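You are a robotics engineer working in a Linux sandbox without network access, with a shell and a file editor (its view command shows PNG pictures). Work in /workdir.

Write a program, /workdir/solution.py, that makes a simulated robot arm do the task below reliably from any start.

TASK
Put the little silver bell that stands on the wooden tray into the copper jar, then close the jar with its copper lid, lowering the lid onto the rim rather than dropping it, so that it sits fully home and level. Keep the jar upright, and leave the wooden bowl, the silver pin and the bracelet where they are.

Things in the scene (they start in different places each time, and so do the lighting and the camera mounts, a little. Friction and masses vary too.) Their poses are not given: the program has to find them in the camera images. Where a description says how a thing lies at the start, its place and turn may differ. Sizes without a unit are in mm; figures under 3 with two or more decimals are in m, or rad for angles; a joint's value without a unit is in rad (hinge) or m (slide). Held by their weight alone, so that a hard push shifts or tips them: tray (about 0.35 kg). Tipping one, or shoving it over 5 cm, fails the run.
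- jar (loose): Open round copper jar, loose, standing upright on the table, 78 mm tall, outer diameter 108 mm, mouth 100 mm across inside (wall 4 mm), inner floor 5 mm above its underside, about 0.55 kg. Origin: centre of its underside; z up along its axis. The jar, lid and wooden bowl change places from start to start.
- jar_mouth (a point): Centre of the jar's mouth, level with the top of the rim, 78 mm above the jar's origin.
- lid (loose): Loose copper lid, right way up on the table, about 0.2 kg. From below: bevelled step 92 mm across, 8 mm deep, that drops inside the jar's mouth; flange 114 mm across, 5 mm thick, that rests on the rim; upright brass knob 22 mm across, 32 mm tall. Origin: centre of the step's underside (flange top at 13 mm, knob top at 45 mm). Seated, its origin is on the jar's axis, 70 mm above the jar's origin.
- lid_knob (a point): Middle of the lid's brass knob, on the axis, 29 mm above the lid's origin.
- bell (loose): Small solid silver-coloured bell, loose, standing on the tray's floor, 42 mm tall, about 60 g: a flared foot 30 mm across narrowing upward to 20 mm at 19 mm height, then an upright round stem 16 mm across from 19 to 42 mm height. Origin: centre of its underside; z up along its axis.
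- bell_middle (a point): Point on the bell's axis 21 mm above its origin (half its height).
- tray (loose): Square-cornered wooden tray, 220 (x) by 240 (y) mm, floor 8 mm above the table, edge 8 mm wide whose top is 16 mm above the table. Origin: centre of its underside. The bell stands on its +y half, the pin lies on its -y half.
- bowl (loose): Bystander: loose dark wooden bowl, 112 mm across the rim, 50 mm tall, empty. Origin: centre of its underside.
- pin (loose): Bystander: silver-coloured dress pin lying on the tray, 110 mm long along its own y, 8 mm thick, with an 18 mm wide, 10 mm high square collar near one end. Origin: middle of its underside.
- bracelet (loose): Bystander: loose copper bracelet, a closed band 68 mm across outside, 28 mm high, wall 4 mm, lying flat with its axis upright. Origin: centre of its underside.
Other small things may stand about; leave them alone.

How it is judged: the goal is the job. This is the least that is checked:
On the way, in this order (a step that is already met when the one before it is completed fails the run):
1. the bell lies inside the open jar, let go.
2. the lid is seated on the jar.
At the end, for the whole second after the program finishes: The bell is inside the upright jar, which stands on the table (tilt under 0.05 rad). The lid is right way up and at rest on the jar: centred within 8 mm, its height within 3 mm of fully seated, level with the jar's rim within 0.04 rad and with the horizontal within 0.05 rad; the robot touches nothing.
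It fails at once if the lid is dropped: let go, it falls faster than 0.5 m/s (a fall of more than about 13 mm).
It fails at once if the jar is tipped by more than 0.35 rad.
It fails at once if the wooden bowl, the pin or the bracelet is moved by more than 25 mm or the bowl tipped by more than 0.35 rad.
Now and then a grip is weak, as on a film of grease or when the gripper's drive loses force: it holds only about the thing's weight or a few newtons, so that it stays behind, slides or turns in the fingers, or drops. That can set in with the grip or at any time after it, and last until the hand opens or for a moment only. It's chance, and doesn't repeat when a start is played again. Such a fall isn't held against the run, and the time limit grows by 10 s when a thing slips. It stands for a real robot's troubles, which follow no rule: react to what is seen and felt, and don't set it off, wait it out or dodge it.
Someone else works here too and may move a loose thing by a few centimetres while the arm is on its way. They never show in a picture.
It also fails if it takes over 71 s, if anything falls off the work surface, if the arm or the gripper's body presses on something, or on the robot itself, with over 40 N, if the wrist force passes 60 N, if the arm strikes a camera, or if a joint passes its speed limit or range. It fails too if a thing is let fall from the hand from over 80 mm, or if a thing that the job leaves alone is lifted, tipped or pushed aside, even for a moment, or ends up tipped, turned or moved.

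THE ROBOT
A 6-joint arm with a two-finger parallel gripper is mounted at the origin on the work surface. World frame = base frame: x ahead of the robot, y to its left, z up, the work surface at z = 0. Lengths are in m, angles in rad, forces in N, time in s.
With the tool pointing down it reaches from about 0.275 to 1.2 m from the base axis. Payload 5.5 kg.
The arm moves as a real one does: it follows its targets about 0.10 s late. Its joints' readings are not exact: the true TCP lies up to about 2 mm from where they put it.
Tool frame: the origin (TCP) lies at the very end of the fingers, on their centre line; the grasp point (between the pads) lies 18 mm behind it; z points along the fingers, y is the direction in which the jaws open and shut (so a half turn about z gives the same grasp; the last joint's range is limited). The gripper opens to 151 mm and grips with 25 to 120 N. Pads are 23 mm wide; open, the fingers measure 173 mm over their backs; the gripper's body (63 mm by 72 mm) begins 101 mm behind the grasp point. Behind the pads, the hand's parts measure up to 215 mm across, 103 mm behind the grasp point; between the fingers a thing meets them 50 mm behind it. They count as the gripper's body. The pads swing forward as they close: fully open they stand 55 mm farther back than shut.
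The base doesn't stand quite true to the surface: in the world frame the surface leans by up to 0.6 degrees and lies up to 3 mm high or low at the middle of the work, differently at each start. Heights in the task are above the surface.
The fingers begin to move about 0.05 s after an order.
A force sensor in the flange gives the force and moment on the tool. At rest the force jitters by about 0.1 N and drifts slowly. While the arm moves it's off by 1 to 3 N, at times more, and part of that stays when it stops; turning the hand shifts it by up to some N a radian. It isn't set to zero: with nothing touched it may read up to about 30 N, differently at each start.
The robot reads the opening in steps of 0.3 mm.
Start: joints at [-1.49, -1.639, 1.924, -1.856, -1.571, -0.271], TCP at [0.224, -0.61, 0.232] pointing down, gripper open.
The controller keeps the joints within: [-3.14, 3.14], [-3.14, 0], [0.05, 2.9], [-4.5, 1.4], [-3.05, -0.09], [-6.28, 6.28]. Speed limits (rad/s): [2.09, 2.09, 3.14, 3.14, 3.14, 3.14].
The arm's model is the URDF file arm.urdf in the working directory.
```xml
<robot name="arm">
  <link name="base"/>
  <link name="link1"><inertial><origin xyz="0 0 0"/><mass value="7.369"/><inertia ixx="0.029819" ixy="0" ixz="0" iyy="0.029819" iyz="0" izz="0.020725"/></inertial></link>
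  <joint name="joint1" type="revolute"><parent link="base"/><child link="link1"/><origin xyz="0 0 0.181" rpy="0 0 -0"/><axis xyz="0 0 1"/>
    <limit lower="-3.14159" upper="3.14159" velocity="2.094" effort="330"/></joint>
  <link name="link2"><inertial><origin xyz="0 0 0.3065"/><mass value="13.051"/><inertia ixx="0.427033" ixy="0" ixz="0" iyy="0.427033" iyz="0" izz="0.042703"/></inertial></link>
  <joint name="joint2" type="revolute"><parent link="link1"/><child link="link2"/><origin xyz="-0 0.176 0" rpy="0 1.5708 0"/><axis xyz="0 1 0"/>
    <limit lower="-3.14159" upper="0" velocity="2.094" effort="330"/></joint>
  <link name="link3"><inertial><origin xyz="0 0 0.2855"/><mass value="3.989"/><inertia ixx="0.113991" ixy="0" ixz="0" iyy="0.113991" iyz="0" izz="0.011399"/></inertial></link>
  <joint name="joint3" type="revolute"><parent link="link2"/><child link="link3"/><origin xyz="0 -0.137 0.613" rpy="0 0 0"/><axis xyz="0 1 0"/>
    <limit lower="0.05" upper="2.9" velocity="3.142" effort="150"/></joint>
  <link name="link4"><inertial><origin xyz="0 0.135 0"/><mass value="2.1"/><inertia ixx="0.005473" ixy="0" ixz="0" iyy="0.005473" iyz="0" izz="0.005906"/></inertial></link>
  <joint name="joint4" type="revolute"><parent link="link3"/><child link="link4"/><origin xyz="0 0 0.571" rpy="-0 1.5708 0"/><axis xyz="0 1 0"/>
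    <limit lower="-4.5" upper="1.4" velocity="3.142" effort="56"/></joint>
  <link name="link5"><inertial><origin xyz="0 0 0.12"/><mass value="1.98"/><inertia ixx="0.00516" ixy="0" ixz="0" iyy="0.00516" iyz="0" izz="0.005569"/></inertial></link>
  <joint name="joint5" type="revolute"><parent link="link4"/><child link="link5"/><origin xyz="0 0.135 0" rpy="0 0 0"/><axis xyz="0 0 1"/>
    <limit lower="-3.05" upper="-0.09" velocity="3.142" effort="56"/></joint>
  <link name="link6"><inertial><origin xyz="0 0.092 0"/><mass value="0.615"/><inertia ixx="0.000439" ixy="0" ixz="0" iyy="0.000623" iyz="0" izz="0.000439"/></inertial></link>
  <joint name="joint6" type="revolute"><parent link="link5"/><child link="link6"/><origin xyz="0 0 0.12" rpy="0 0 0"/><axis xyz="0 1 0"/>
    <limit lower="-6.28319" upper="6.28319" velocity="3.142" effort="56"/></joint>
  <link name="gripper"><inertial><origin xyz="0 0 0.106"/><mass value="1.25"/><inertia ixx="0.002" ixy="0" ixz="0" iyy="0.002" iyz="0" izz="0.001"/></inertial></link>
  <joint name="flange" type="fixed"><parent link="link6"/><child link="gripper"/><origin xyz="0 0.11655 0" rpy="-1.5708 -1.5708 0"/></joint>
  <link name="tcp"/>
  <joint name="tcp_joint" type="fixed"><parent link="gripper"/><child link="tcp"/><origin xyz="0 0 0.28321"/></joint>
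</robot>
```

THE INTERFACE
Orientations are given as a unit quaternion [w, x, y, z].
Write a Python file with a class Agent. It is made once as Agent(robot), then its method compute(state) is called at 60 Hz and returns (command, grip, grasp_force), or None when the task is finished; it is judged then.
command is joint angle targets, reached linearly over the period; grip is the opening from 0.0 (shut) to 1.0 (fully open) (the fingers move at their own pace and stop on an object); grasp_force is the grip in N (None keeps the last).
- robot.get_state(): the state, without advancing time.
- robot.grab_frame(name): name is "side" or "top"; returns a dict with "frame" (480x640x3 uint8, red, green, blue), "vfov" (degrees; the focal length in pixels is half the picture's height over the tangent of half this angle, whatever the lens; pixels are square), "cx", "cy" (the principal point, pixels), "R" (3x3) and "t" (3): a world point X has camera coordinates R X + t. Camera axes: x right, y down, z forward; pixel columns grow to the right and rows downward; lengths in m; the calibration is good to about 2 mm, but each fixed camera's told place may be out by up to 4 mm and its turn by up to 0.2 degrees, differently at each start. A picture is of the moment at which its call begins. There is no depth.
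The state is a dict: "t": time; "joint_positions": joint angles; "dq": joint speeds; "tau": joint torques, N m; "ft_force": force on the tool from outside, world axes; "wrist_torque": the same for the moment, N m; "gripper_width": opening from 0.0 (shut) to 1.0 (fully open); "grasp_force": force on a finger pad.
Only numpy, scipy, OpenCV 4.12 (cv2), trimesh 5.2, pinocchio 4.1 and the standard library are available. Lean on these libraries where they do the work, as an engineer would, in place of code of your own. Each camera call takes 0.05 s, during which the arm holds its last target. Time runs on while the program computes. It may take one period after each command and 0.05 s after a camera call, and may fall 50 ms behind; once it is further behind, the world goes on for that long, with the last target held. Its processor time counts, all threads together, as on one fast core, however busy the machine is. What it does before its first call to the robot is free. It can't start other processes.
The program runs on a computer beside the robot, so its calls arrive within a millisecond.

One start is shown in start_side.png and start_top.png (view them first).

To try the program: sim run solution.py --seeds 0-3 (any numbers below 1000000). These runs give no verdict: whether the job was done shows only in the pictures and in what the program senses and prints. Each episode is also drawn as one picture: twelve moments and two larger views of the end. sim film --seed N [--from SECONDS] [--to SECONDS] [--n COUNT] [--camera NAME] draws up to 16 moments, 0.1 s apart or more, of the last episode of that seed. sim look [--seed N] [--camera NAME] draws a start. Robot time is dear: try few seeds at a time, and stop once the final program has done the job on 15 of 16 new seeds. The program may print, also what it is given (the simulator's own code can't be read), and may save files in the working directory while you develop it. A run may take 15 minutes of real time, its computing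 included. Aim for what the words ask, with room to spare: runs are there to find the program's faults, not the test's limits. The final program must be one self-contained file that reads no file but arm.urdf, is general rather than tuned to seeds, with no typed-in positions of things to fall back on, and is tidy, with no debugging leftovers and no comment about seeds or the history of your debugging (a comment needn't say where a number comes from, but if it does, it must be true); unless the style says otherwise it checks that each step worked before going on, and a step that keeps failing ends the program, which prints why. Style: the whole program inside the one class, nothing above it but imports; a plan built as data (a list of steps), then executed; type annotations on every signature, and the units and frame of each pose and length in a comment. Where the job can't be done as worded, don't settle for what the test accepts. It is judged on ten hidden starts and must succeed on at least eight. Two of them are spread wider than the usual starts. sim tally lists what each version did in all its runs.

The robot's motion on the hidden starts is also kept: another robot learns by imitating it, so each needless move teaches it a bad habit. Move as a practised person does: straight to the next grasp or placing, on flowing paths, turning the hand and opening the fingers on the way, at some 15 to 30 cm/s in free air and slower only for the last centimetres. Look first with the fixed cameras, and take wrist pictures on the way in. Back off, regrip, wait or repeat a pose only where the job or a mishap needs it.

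View /workdir/start_side.png

View /workdir/start_top.png

```bash
cd /workdir; ls -la; cat arm.urdf | head -60; sim --help; sim run --help; sim look --help; nproc
```

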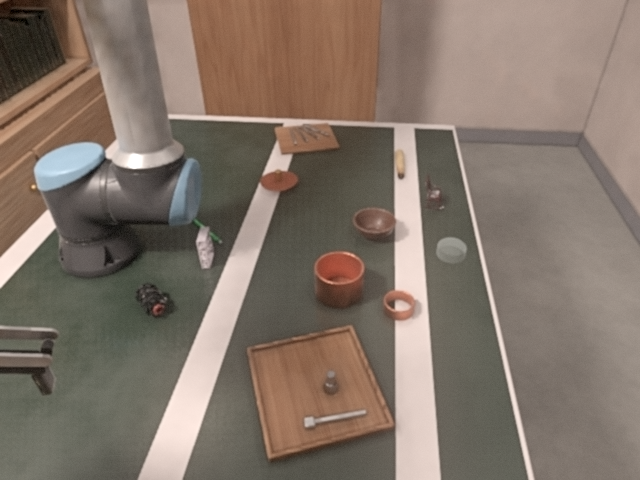

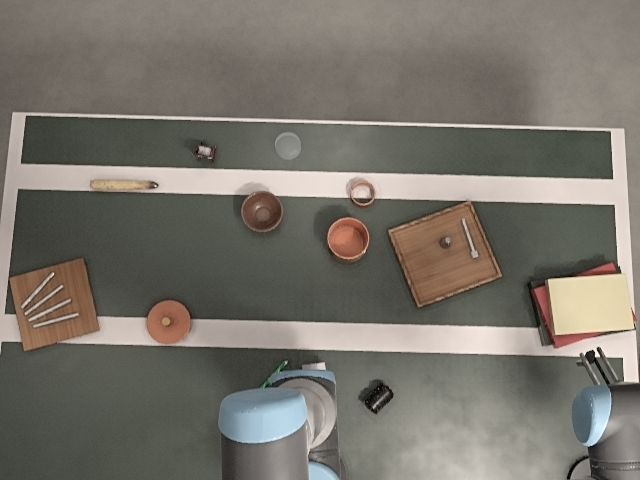

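```text
total 760
drwxr-xr-x  3 agent agent   4096 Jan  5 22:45 .
drwxr-xr-x 23 root  root    4096 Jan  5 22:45 ..
-rw-r--r--  1 agent agent   2863 Jan  1  1970 arm.urdf
drwxr-xr-x  2 agent agent   4096 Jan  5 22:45 pics
-rw-r--r--  1 agent agent 385858 Jan  1  1970 start_side.png
-rw-r--r--  1 agent agent 371744 Jan  1  1970 start_top.png
<robot name="arm">
  <link name="base"/>
  <link name="link1"><inertial><origin xyz="0 0 0"/><mass value="7.369"/><inertia ixx="0.029819" ixy="0" ixz="0" iyy="0.029819" iyz="0" izz="0.020725"/></inertial></link>
  <joint name="joint1" type="revolute"><parent link="base"/><child link="link1"/><origin xyz="0 0 0.181" rpy="0 0 -0"/><axis xyz="0 0 1"/>
    <limit lower="-3.14159" upper="3.14159" velocity="2.094" effort="330"/></joint>
  <link name="link2"><inertial><origin xyz="0 0 0.3065"/><mass value="13.051"/><inertia ixx="0.427033" ixy="0" ixz="0" iyy="0.427033" iyz="0" izz="0.042703"/></inertial></link>
  <joint name="joint2" type="revolute"><parent link="link1"/><child link="link2"/><origin xyz="-0 0.176 0" rpy="0 1.5708 0"/><axis xyz="0 1 0"/>
    <limit lower="-3.14159" upper="0" velocity="2.094" effort="330"/></joint>
  <link name="link3"><inertial><origin xyz="0 0 0.2855"/><mass value="3.989"/><inertia ixx="0.113991" ixy="0" ixz="0" iyy="0.113991" iyz="0" izz="0.011399"/></inertial></link>
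  <joint name="joint3" type="revolute"><parent link="link2"/><child link="link3"/><origin xyz="0 -0.137 0.613" rpy="0 0 0"/><axis xyz="0 1 0"/>
    <limit lower="0.05" upper="2.9" velocity="3.142" effort="150"/></joint>
  <link name="link4"><inertial><origin xyz="0 0.135 0"/><mass value="2.1"/><inertia ixx="0.005473" ixy="0" ixz="0" iyy="0.005473" iyz="0" izz="0.005906"/></inertial></link>
  <joint name="joint4" type="revolute"><parent link="link3"/><child link="link4"/><origin xyz="0 0 0.571" rpy="-0 1.5708 0"/><axis xyz="0 1 0"/>
    <limit lower="-4.5" upper="1.4" velocity="3.142" effort="56"/></joint>
  <link name="link5"><inertial><origin xyz="0 0 0.12"/><mass value="1.98"/><inertia ixx="0.00516" ixy="0" ixz="0" iyy="0.00516" iyz="0" izz="0.005569"/></inertial></link>
  <joint name="joint5" type="revolute"><parent link="link4"/><child link="link5"/><origin xyz="0 0.135 0" rpy="0 0 0"/><axis xyz="0 0 1"/>
    <limit lower="-3.05" upper="-0.09" velocity="3.142" effort="56"/></joint>
  <link name="link6"><inertial><origin xyz="0 0.092 0"/><mass value="0.615"/><inertia ixx="0.000439" ixy="0" ixz="0" iyy="0.000623" iyz="0" izz="0.000439"/></inertial></link>
  <joint name="joint6" type="revolute"><parent link="link5"/><child link="link6"/><origin xyz="0 0 0.12" rpy="0 0 0"/><axis xyz="0 1 0"/>
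    <limit lower="-6.28319" upper="6.28319" velocity="3.142" effort="56"/></joint>
  <link name="gripper"><inertial><origin xyz="0 0 0.106"/><mass value="1.25"/><inertia ixx="0.002" ixy="0" ixz="0" iyy="0.002" iyz="0" izz="0.001"/></inertial></link>
  <joint name="flange" type="fixed"><parent link="link6"/><child link="gripper"/><origin xyz="0 0.11655 0" rpy="-1.5708 -1.5708 0"/></joint>
  <link name="tcp"/>
  <joint name="tcp_joint" type="fixed"><parent link="gripper"/><child link="tcp"/><origin xyz="0 0 0.28321"/></joint>
</robot>usage: sim [-h] {run,look,film,tally} ...

positional arguments:
  {run,look,film,tally}

options:
  -h, --help            show this help message and exit
usage: sim run [-h] [--seeds SEEDS] [--film] program

positional arguments:
  program

options:
  -h, --help     show this help message and exit
  --seeds SEEDS
  --film
usage: sim look [-h] [--seed SEED] [--camera CAMERA]

options:
  -h, --help       show this help message and exit
  --seed SEED
  --camera CAMERA
4
```

```bash
cd /workdir; mkdir -p data; cat > cap.py <<'E'
import pickle, glob, time, numpy as np
class Agent:
    def __init__(s, robot): s.r=robot
    def compute(s, st):
        d={n:s.r.grab_frame(n) for n in ("side","top")}
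        d['st']=st
        d['again']={n:s.r.grab_frame(n) for n in ("side","top")}
        fn="data/c%d.pkl"%time.time_ns()
        pickle.dump(d,open(fn,"wb"))
        print("FILE",fn)
        for n in ("side","top"):
            c=d[n]; print(n,c.keys(),c['vfov'],c['cx'],c['cy'],-np.array(c['R']).T@c['t'],np.array(c['R'])[2])
        print(st)
        return None
E
time sim run cap.py --seeds 0-3; ls pics data; sim look --seed 5; sim tally
```

```text
seed 0: ran (1.5 s)
  peaks (forces smoothed over 0.04 s; joint_speed as a share of its limit): {'wrist_N': 0.04, 'joint_speed': 0.0}
  printed:
    FILE data/c1799216493873526450.pkl
    side dict_keys(['frame', 'vfov', 'cx', 'cy', 'R', 't']) 51.81912662714384 327.93838424767966 244.15738639014313 [ 0.67450684 -0.92337158  0.7767695 ] [-0.08190542  0.78443372 -0.61478065]
    top dict_keys(['frame', 'vfov', 'cx', 'cy', 'R', 't']) 41.16444845627471 316.5126243922849 255.05912674554475 [ 0.2871     -0.03891727  1.67202186] [ 0.17968105  0.00365231 -0.98371814]
    {'t': 0.0, 'joint_positions': array([-1.49000923, -1.63870489,  1.92421753, -1.85629657, -1.57079997,
           -0.27102399]), 'dq': array([ 0.00121703, -0.00088515, -0.00285172, -0.00105241, -0.0030721 ,
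           -0.00014623]), 'tau': array([-1.93107281e-01, -3.96388839e+01, -4.72994389e+01, -4.55685234e+00,
           -3.67639441e-03,  1.80708769e-03]), 'ft_force': array([  8.1259579 ,  15.77400866, -26.43140973]), 'wrist_torque': array([ 0.52361812, -0.02381024,  0.14758134]), 'grasp_force': 0.0, 'gripper_width': 1.0005039787798409}
seed 1: ran (1.5 s)
  peaks (forces smoothed over 0.04 s; joint_speed as a share of its limit): {'wrist_N': 0.04, 'joint_speed': 0.0}
  printed:
    FILE data/c1799216493878897648.pkl
    side dict_keys(['frame', 'vfov', 'cx', 'cy', 'R', 't']) 51.81912662714384 327.93838424767966 244.15738639014313 [ 0.68045267 -0.90406244  0.79277833] [-0.08833407  0.77314724 -0.62804493]
    top dict_keys(['frame', 'vfov', 'cx', 'cy', 'R', 't']) 41.16444845627471 316.5126243922849 255.05912674554475 [ 0.28580366 -0.01886507  1.69431376] [ 1.77089158e-01  1.58020141e-04 -9.84194800e-01]
    {'t': 0.0, 'joint_positions': array([-1.48999808, -1.63869469,  1.92420202, -1.85630775, -1.57079685,
           -0.27099431]), 'dq': array([-4.92785374e-04,  5.82864504e-04, -2.54297564e-03,  1.84750915e-05,
            2.61865125e-03,  2.38736989e-03]), 'tau': array([ 3.42350462e-01, -4.00959782e+01, -4.72115487e+01, -4.53918229e+00,
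            2.85794857e-02,  4.21546558e-03]), 'ft_force': array([  2.39208721, -14.92665566,  -6.81269705]), 'wrist_torque': array([ 0.04553485, -0.00055073,  0.02862984]), 'grasp_force': 0.0, 'gripper_width': 1.0005039787798409}
seed 2: ran (1.5 s)
  peaks (forces smoothed over 0.04 s; joint_speed as a share of its limit): {'wrist_N': 0.04, 'joint_speed': 0.0}
  printed:
    FILE data/c1799216494555041265.pkl
    side dict_keys(['frame', 'vfov', 'cx', 'cy', 'R', 't']) 51.81912662714384 327.93838424767966 244.15738639014313 [ 0.66817954 -0.90742652  0.80814526] [-0.06864603  0.76110521 -0.64498572]
    top dict_keys(['frame', 'vfov', 'cx', 'cy', 'R', 't']) 41.16444845627471 316.5126243922849 255.05912674554475 [ 0.27847179 -0.01363933  1.69407367] [ 0.18427066 -0.01094216 -0.98281463]
    {'t': 0.0, 'joint_positions': array([-1.48998291, -1.6386943 ,  1.92420923, -1.85629773, -1.57080895,
           -0.27098559]), 'dq': array([-0.00098845, -0.00114952,  0.00101284,  0.00145197,  0.00094171,
           -0.00216472]), 'tau': array([-3.12332547e-01, -3.95471131e+01, -4.73186935e+01, -4.56060517e+00,
           -9.09885404e-03, -3.20240449e-03]), 'ft_force': array([ -0.60616291,  -5.77938396, -22.65313689]), 'wrist_torque': array([ 0.13142724, -0.34013859,  0.08438597]), 'grasp_force': 0.0, 'gripper_width': 1.0005039787798409}
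seed 3: ran (1.5 s)
  peaks (forces smoothed over 0.04 s; joint_speed as a share of its limit): {'wrist_N': 0.04, 'joint_speed': 0.0}
  printed:
    FILE data/c1799216493872425058.pkl
    side dict_keys(['frame', 'vfov', 'cx', 'cy', 'R', 't']) 51.81912662714384 327.93838424767966 244.15738639014313 [ 0.64625423 -0.89933232  0.77477184] [-0.07229109  0.77800438 -0.62408587]
    top dict_keys(['frame', 'vfov', 'cx', 'cy', 'R', 't']) 41.16444845627471 316.5126243922849 255.05912674554475 [ 0.27790024 -0.02368136  1.69122919] [ 0.17101326  0.01013158 -0.98521663]
    {'t': 0.0, 'joint_positions': array([-1.48999378, -1.63869631,  1.92419808, -1.8562989 , -1.5707818 ,
           -0.27100027]), 'dq': array([-0.00128195,  0.0015504 , -0.00027568,  0.00198137, -0.00116284,
           -0.00164257]), 'tau': array([-4.68201152e-01, -3.99435894e+01, -4.72452764e+01, -4.54087482e+00,
           -3.18625275e-02, -5.85011066e-04]), 'ft_force': array([ 7.41162165, -0.08858572,  0.577333  ]), 'wrist_torque': array([-0.01193353, -0.09425129,  0.0654535 ]), 'grasp_force': 0.0, 'gripper_width': 1.0005039787798409}
4 run
data:
c1799216493872425058.pkl
c1799216493873526450.pkl
c1799216493878897648.pkl
c1799216494555041265.pkl

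pics:
picture: /workdir/pics/look_1.png
version 1, cap.py: 4 runs, on seeds 0-3; peak wrist force 0 N, highest fall 0 mm, largest shift of a thing to be left alone 0 mm
The program as it stands hasn't run.

real	0m4.595s
user	0m0.025s
sys	0m0.004s
```

```bash
cd /workdir; rm data/*; sed -i '/print(st)/d;/c=d\[n\]/d;/for n in ("side","top"):$/d' cap.py; cat > col.sh <<'E'
sim run cap.py --seeds $1 | awk '/^seed/{s=$2; sub(":","",s)} /FILE/{system("mv " $2 " data/s" s ".pkl")}'
E
bash col.sh 0-23; ls data; cat > mont.py <<'E'
import pickle,cv2,numpy as np,sys
a,b=int(sys.argv[1]),int(sys.argv[2])
for n in ('top','side'):
    im=[pickle.load(open(f'data/s{i}.pkl','rb'))[n]['frame'][...,::-1] for i in range(a,b)]
    cv2.imwrite(f'm_{n}.png',np.vstack([np.hstack(im[i:i+3]) for i in range(0,len(im),3)]))
E
python3 mont.py 0 12
```

View /workdir/m_top.png

View /workdir/m_side.png

```text
s0.pkl
s1.pkl
s10.pkl
s11.pkl
s12.pkl
s13.pkl
s14.pkl
s15.pkl
s16.pkl
s17.pkl
s18.pkl
s19.pkl
s2.pkl
s20.pkl
s21.pkl
s22.pkl
s23.pkl
s3.pkl
s4.pkl
s5.pkl
s6.pkl
s7.pkl
s8.pkl
s9.pkl
```

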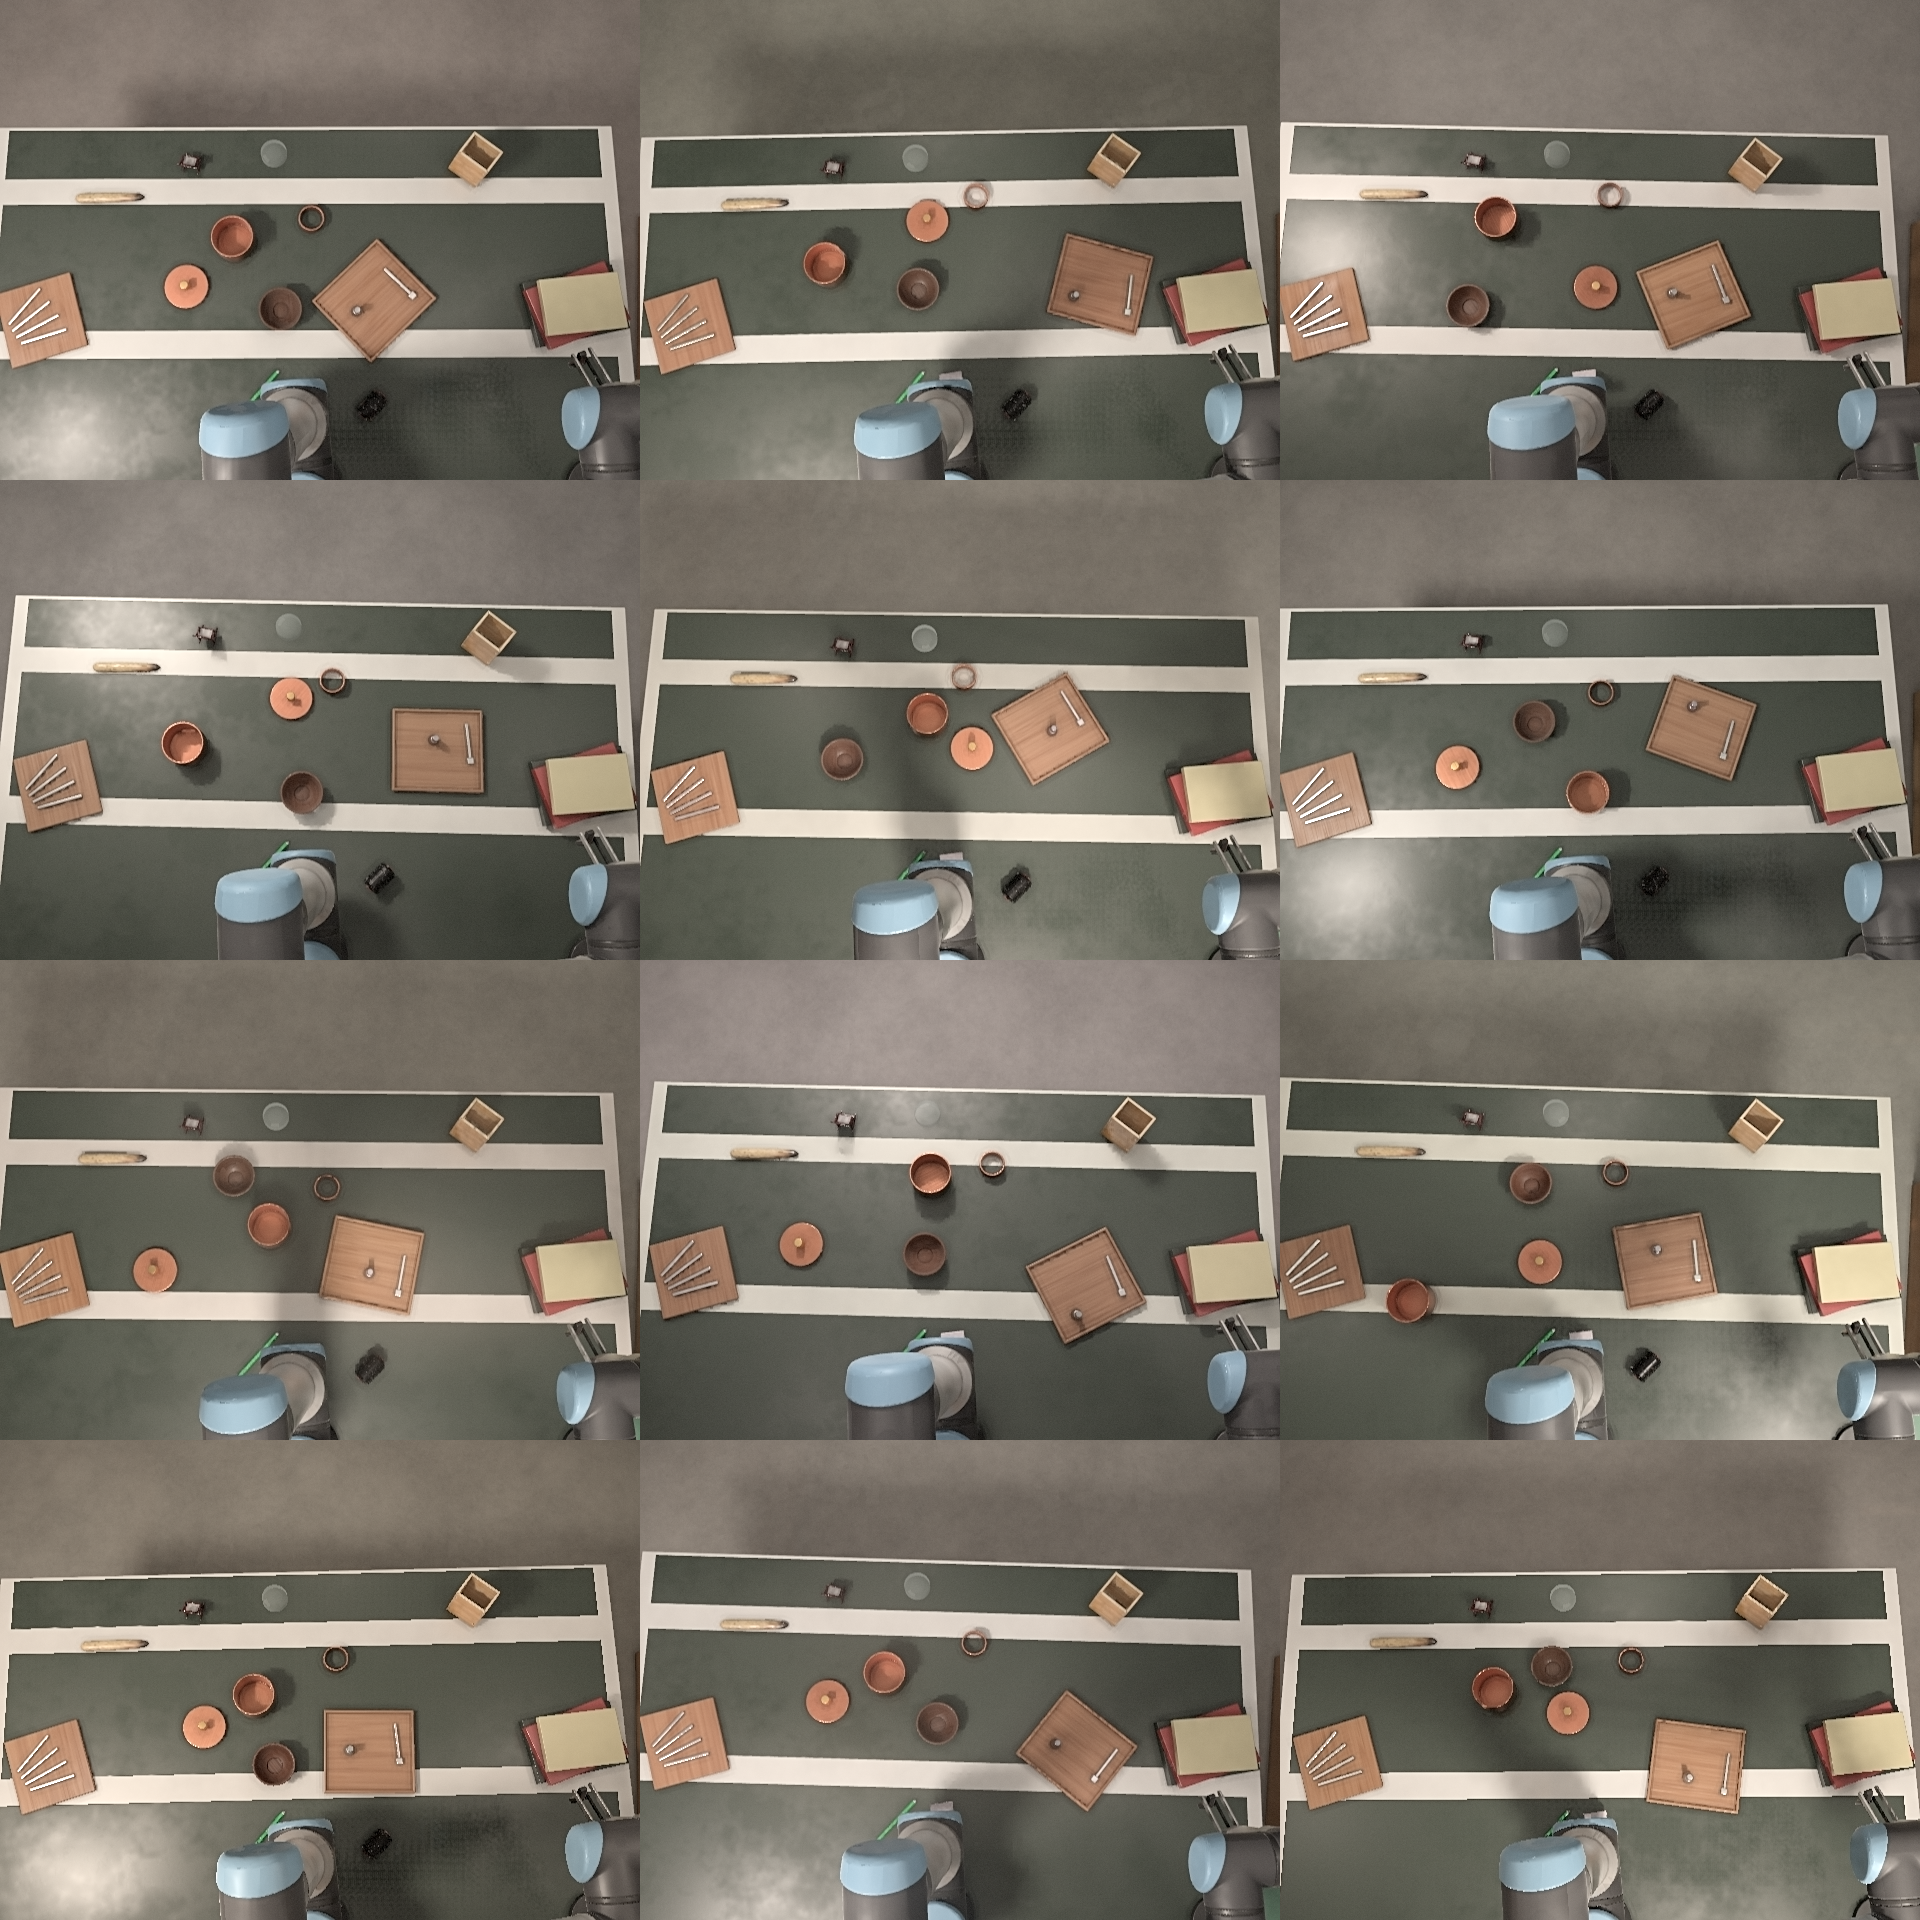

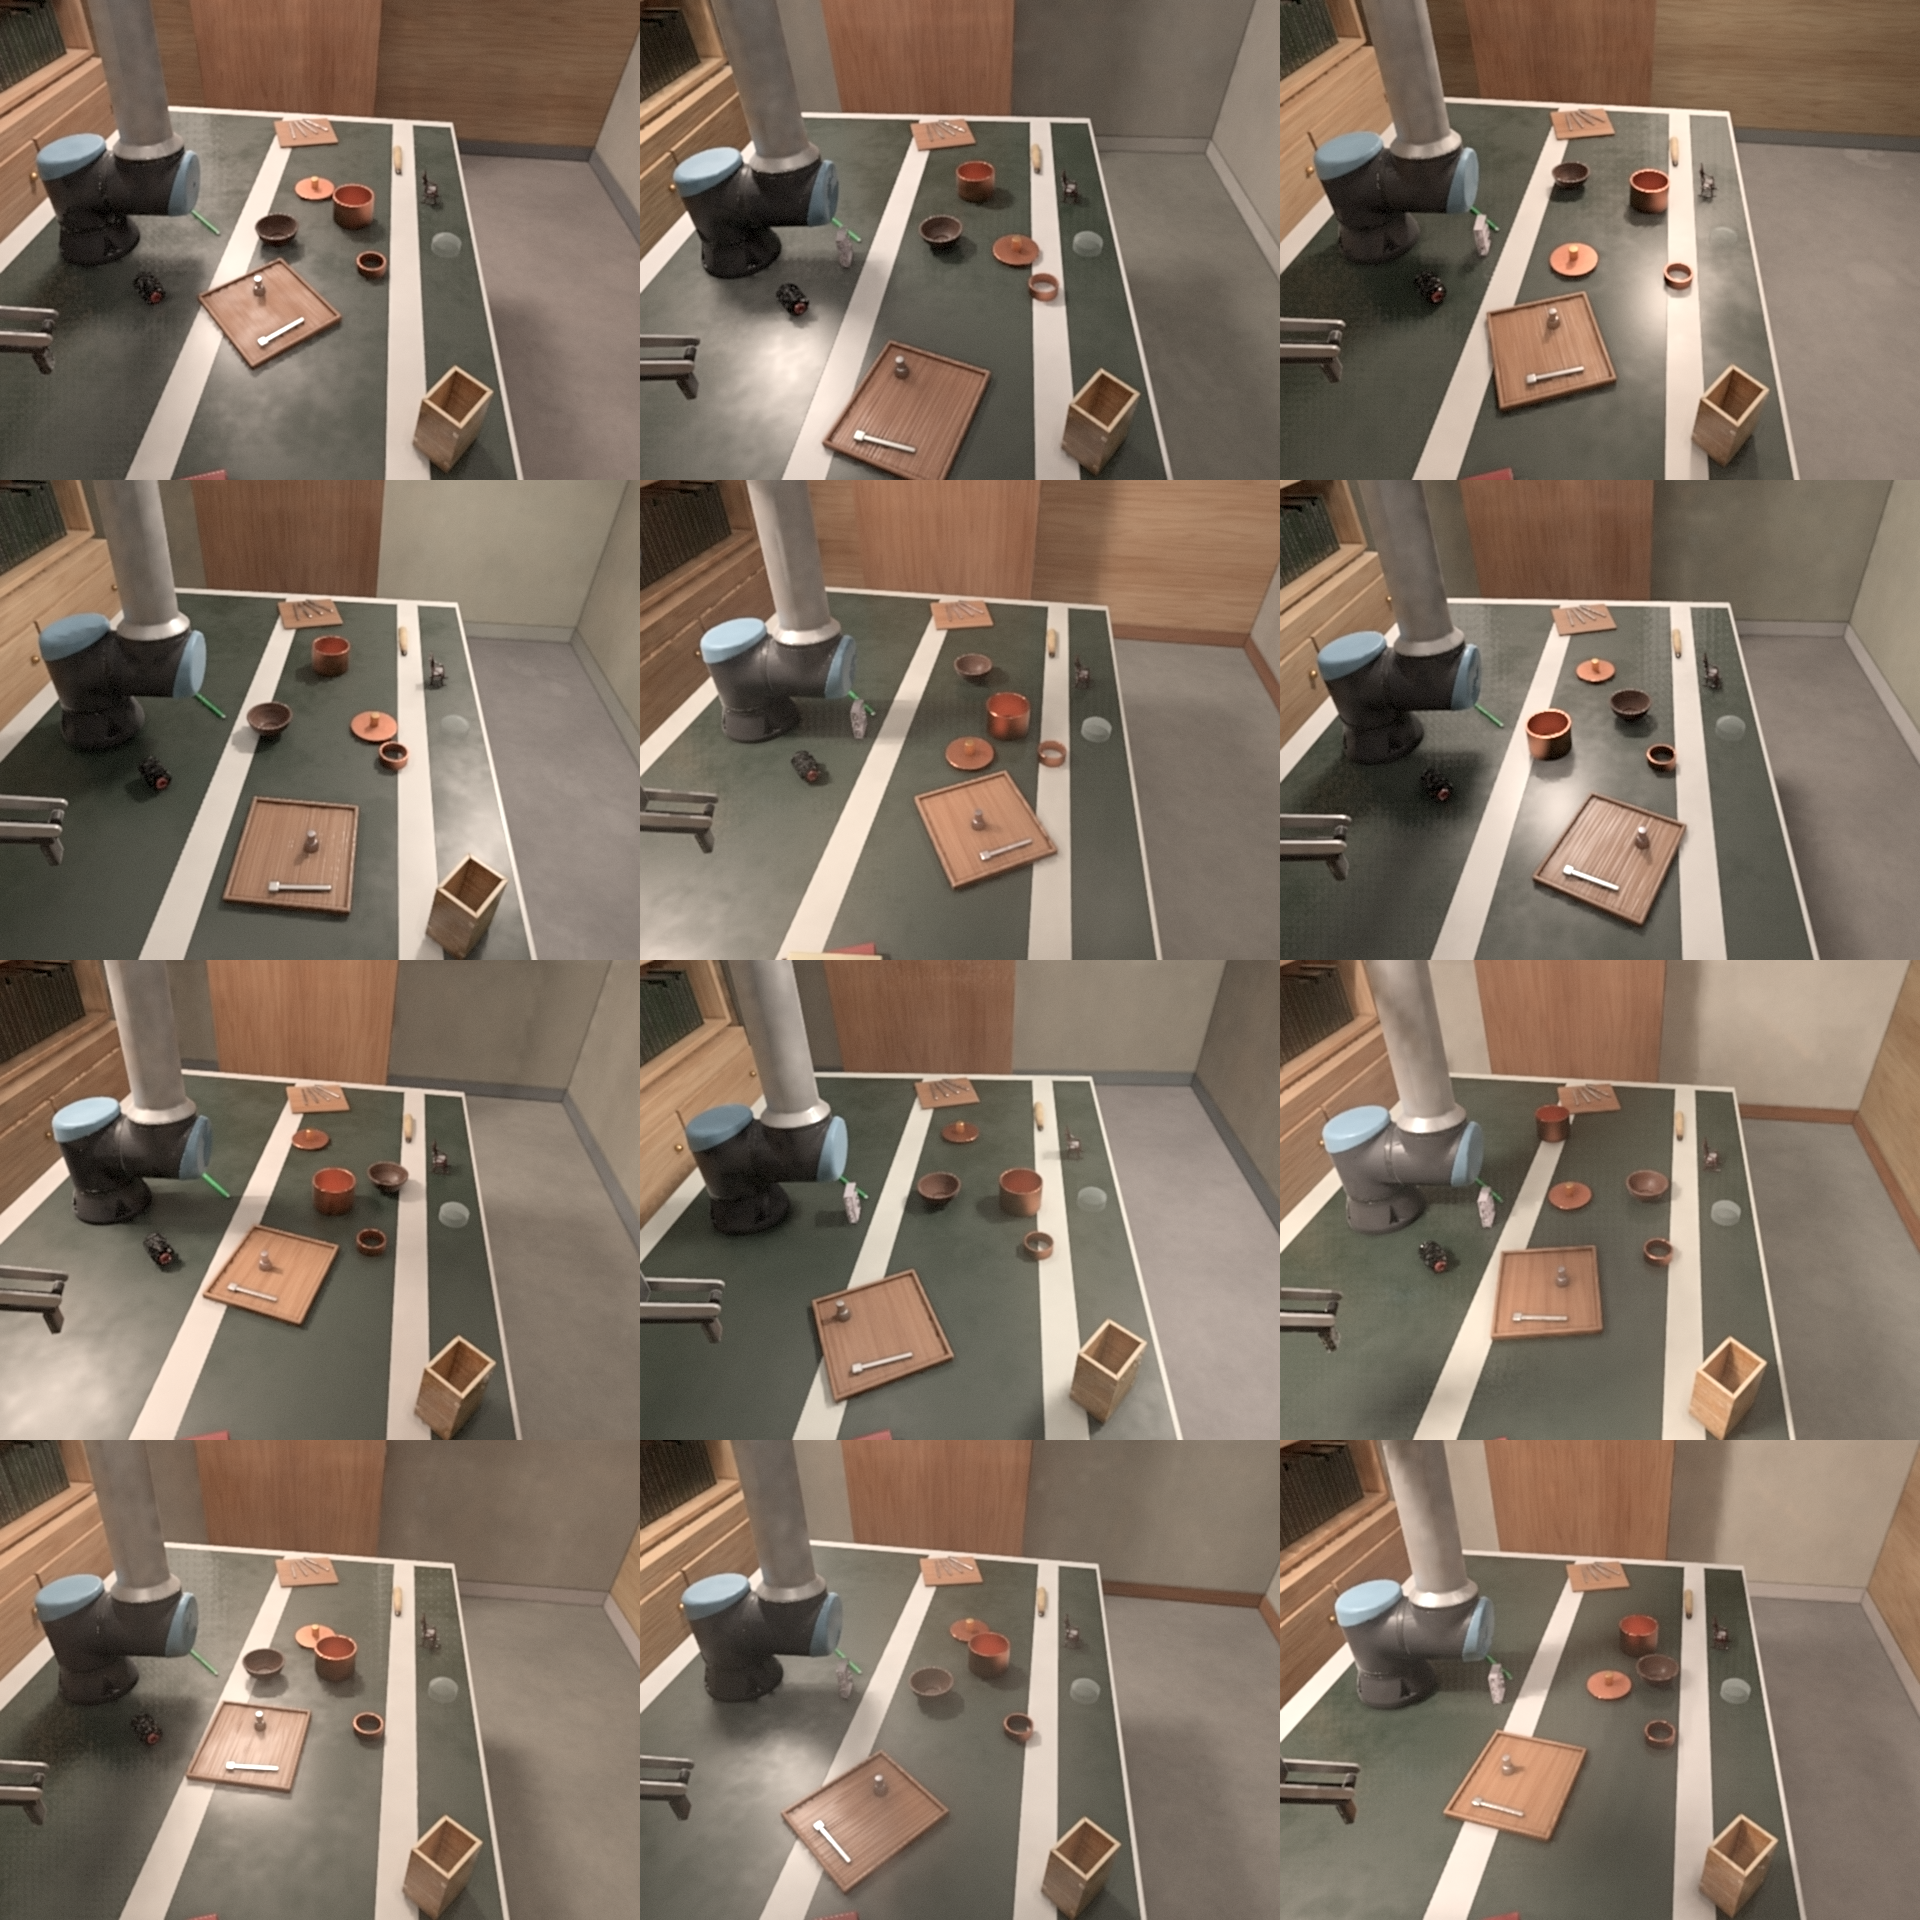

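```bash
cd /workdir; cat > z.py <<'E'
import pickle,cv2,numpy as np
L=lambda i,n:pickle.load(open(f'data/s{i}.pkl','rb'))[n]['frame'][...,::-1]
Z=lambda a:cv2.resize(a,None,fx=5,fy=5,interpolation=cv2.INTER_NEAREST)
a=L(4,'top')[170:320,170:480]; b=L(4,'side')[160:380,190:500]
cv2.imwrite('z.png',np.vstack([Z(a),Z(b)]))
# straightness of stripe edges
for i in (0,3,7):
  g=L(i,'top').mean(2); 
  for y0 in (100,):
    xs=np.arange(40,590); ys=[]
    for x in xs:
        d=-np.diff(g[100:150,x]); k=d.argmax(); w=np.clip(d[k-1:k+2],0,None); ys.append(100+k+(w@[-1,0,1])/w.sum())
    p=np.polyfit((xs-320)/300,ys,2); print('top',p)
  g=L(i,'side').mean(2); ys=np.arange(170,470); xs=[]
  for y in ys:
      x0=int(455+(y-125)*.195)-18; r=g[y,x0:x0+45]; d=r[2:-2]*2-r[:-4]-r[4:]; xs.append(x0+2+d.argmax())
  xs=np.array(xs);m=np.ones(len(xs),bool)
  for _ in range(4):
    p=np.polyfit((ys[m]-320)/150,xs[m],2); e=abs(np.polyval(p,(ys-320)/150)-xs); m=e<max(1.5,np.percentile(e,70))
  print('side',p,m.mean())
d=pickle.load(open('data/s0.pkl','rb'))
for n in('top','side'): print((d[n]['frame'].astype(float)-d['again'][n]['frame']).std((0,1)))
E
python3 z.py
```

View /workdir/z.png

```text
top [ 7.39034155e-02 -9.10163168e-01  1.29042409e+02]
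side [-1.16859825e-01  2.85138711e+01  4.88334000e+02] 1.0
top [ -0.15195179   6.0473693  123.82968428]
side [ -1.75613935  32.50604937 499.65086317] 0.95
top [  0.24969346   6.90324858 130.67629152]
side [9.89349313e-02 3.65513440e+01 4.99275909e+02] 0.92
[2.2217243  2.22558208 2.2222383 ]
[2.81192375 2.82318555 2.81797727]
```

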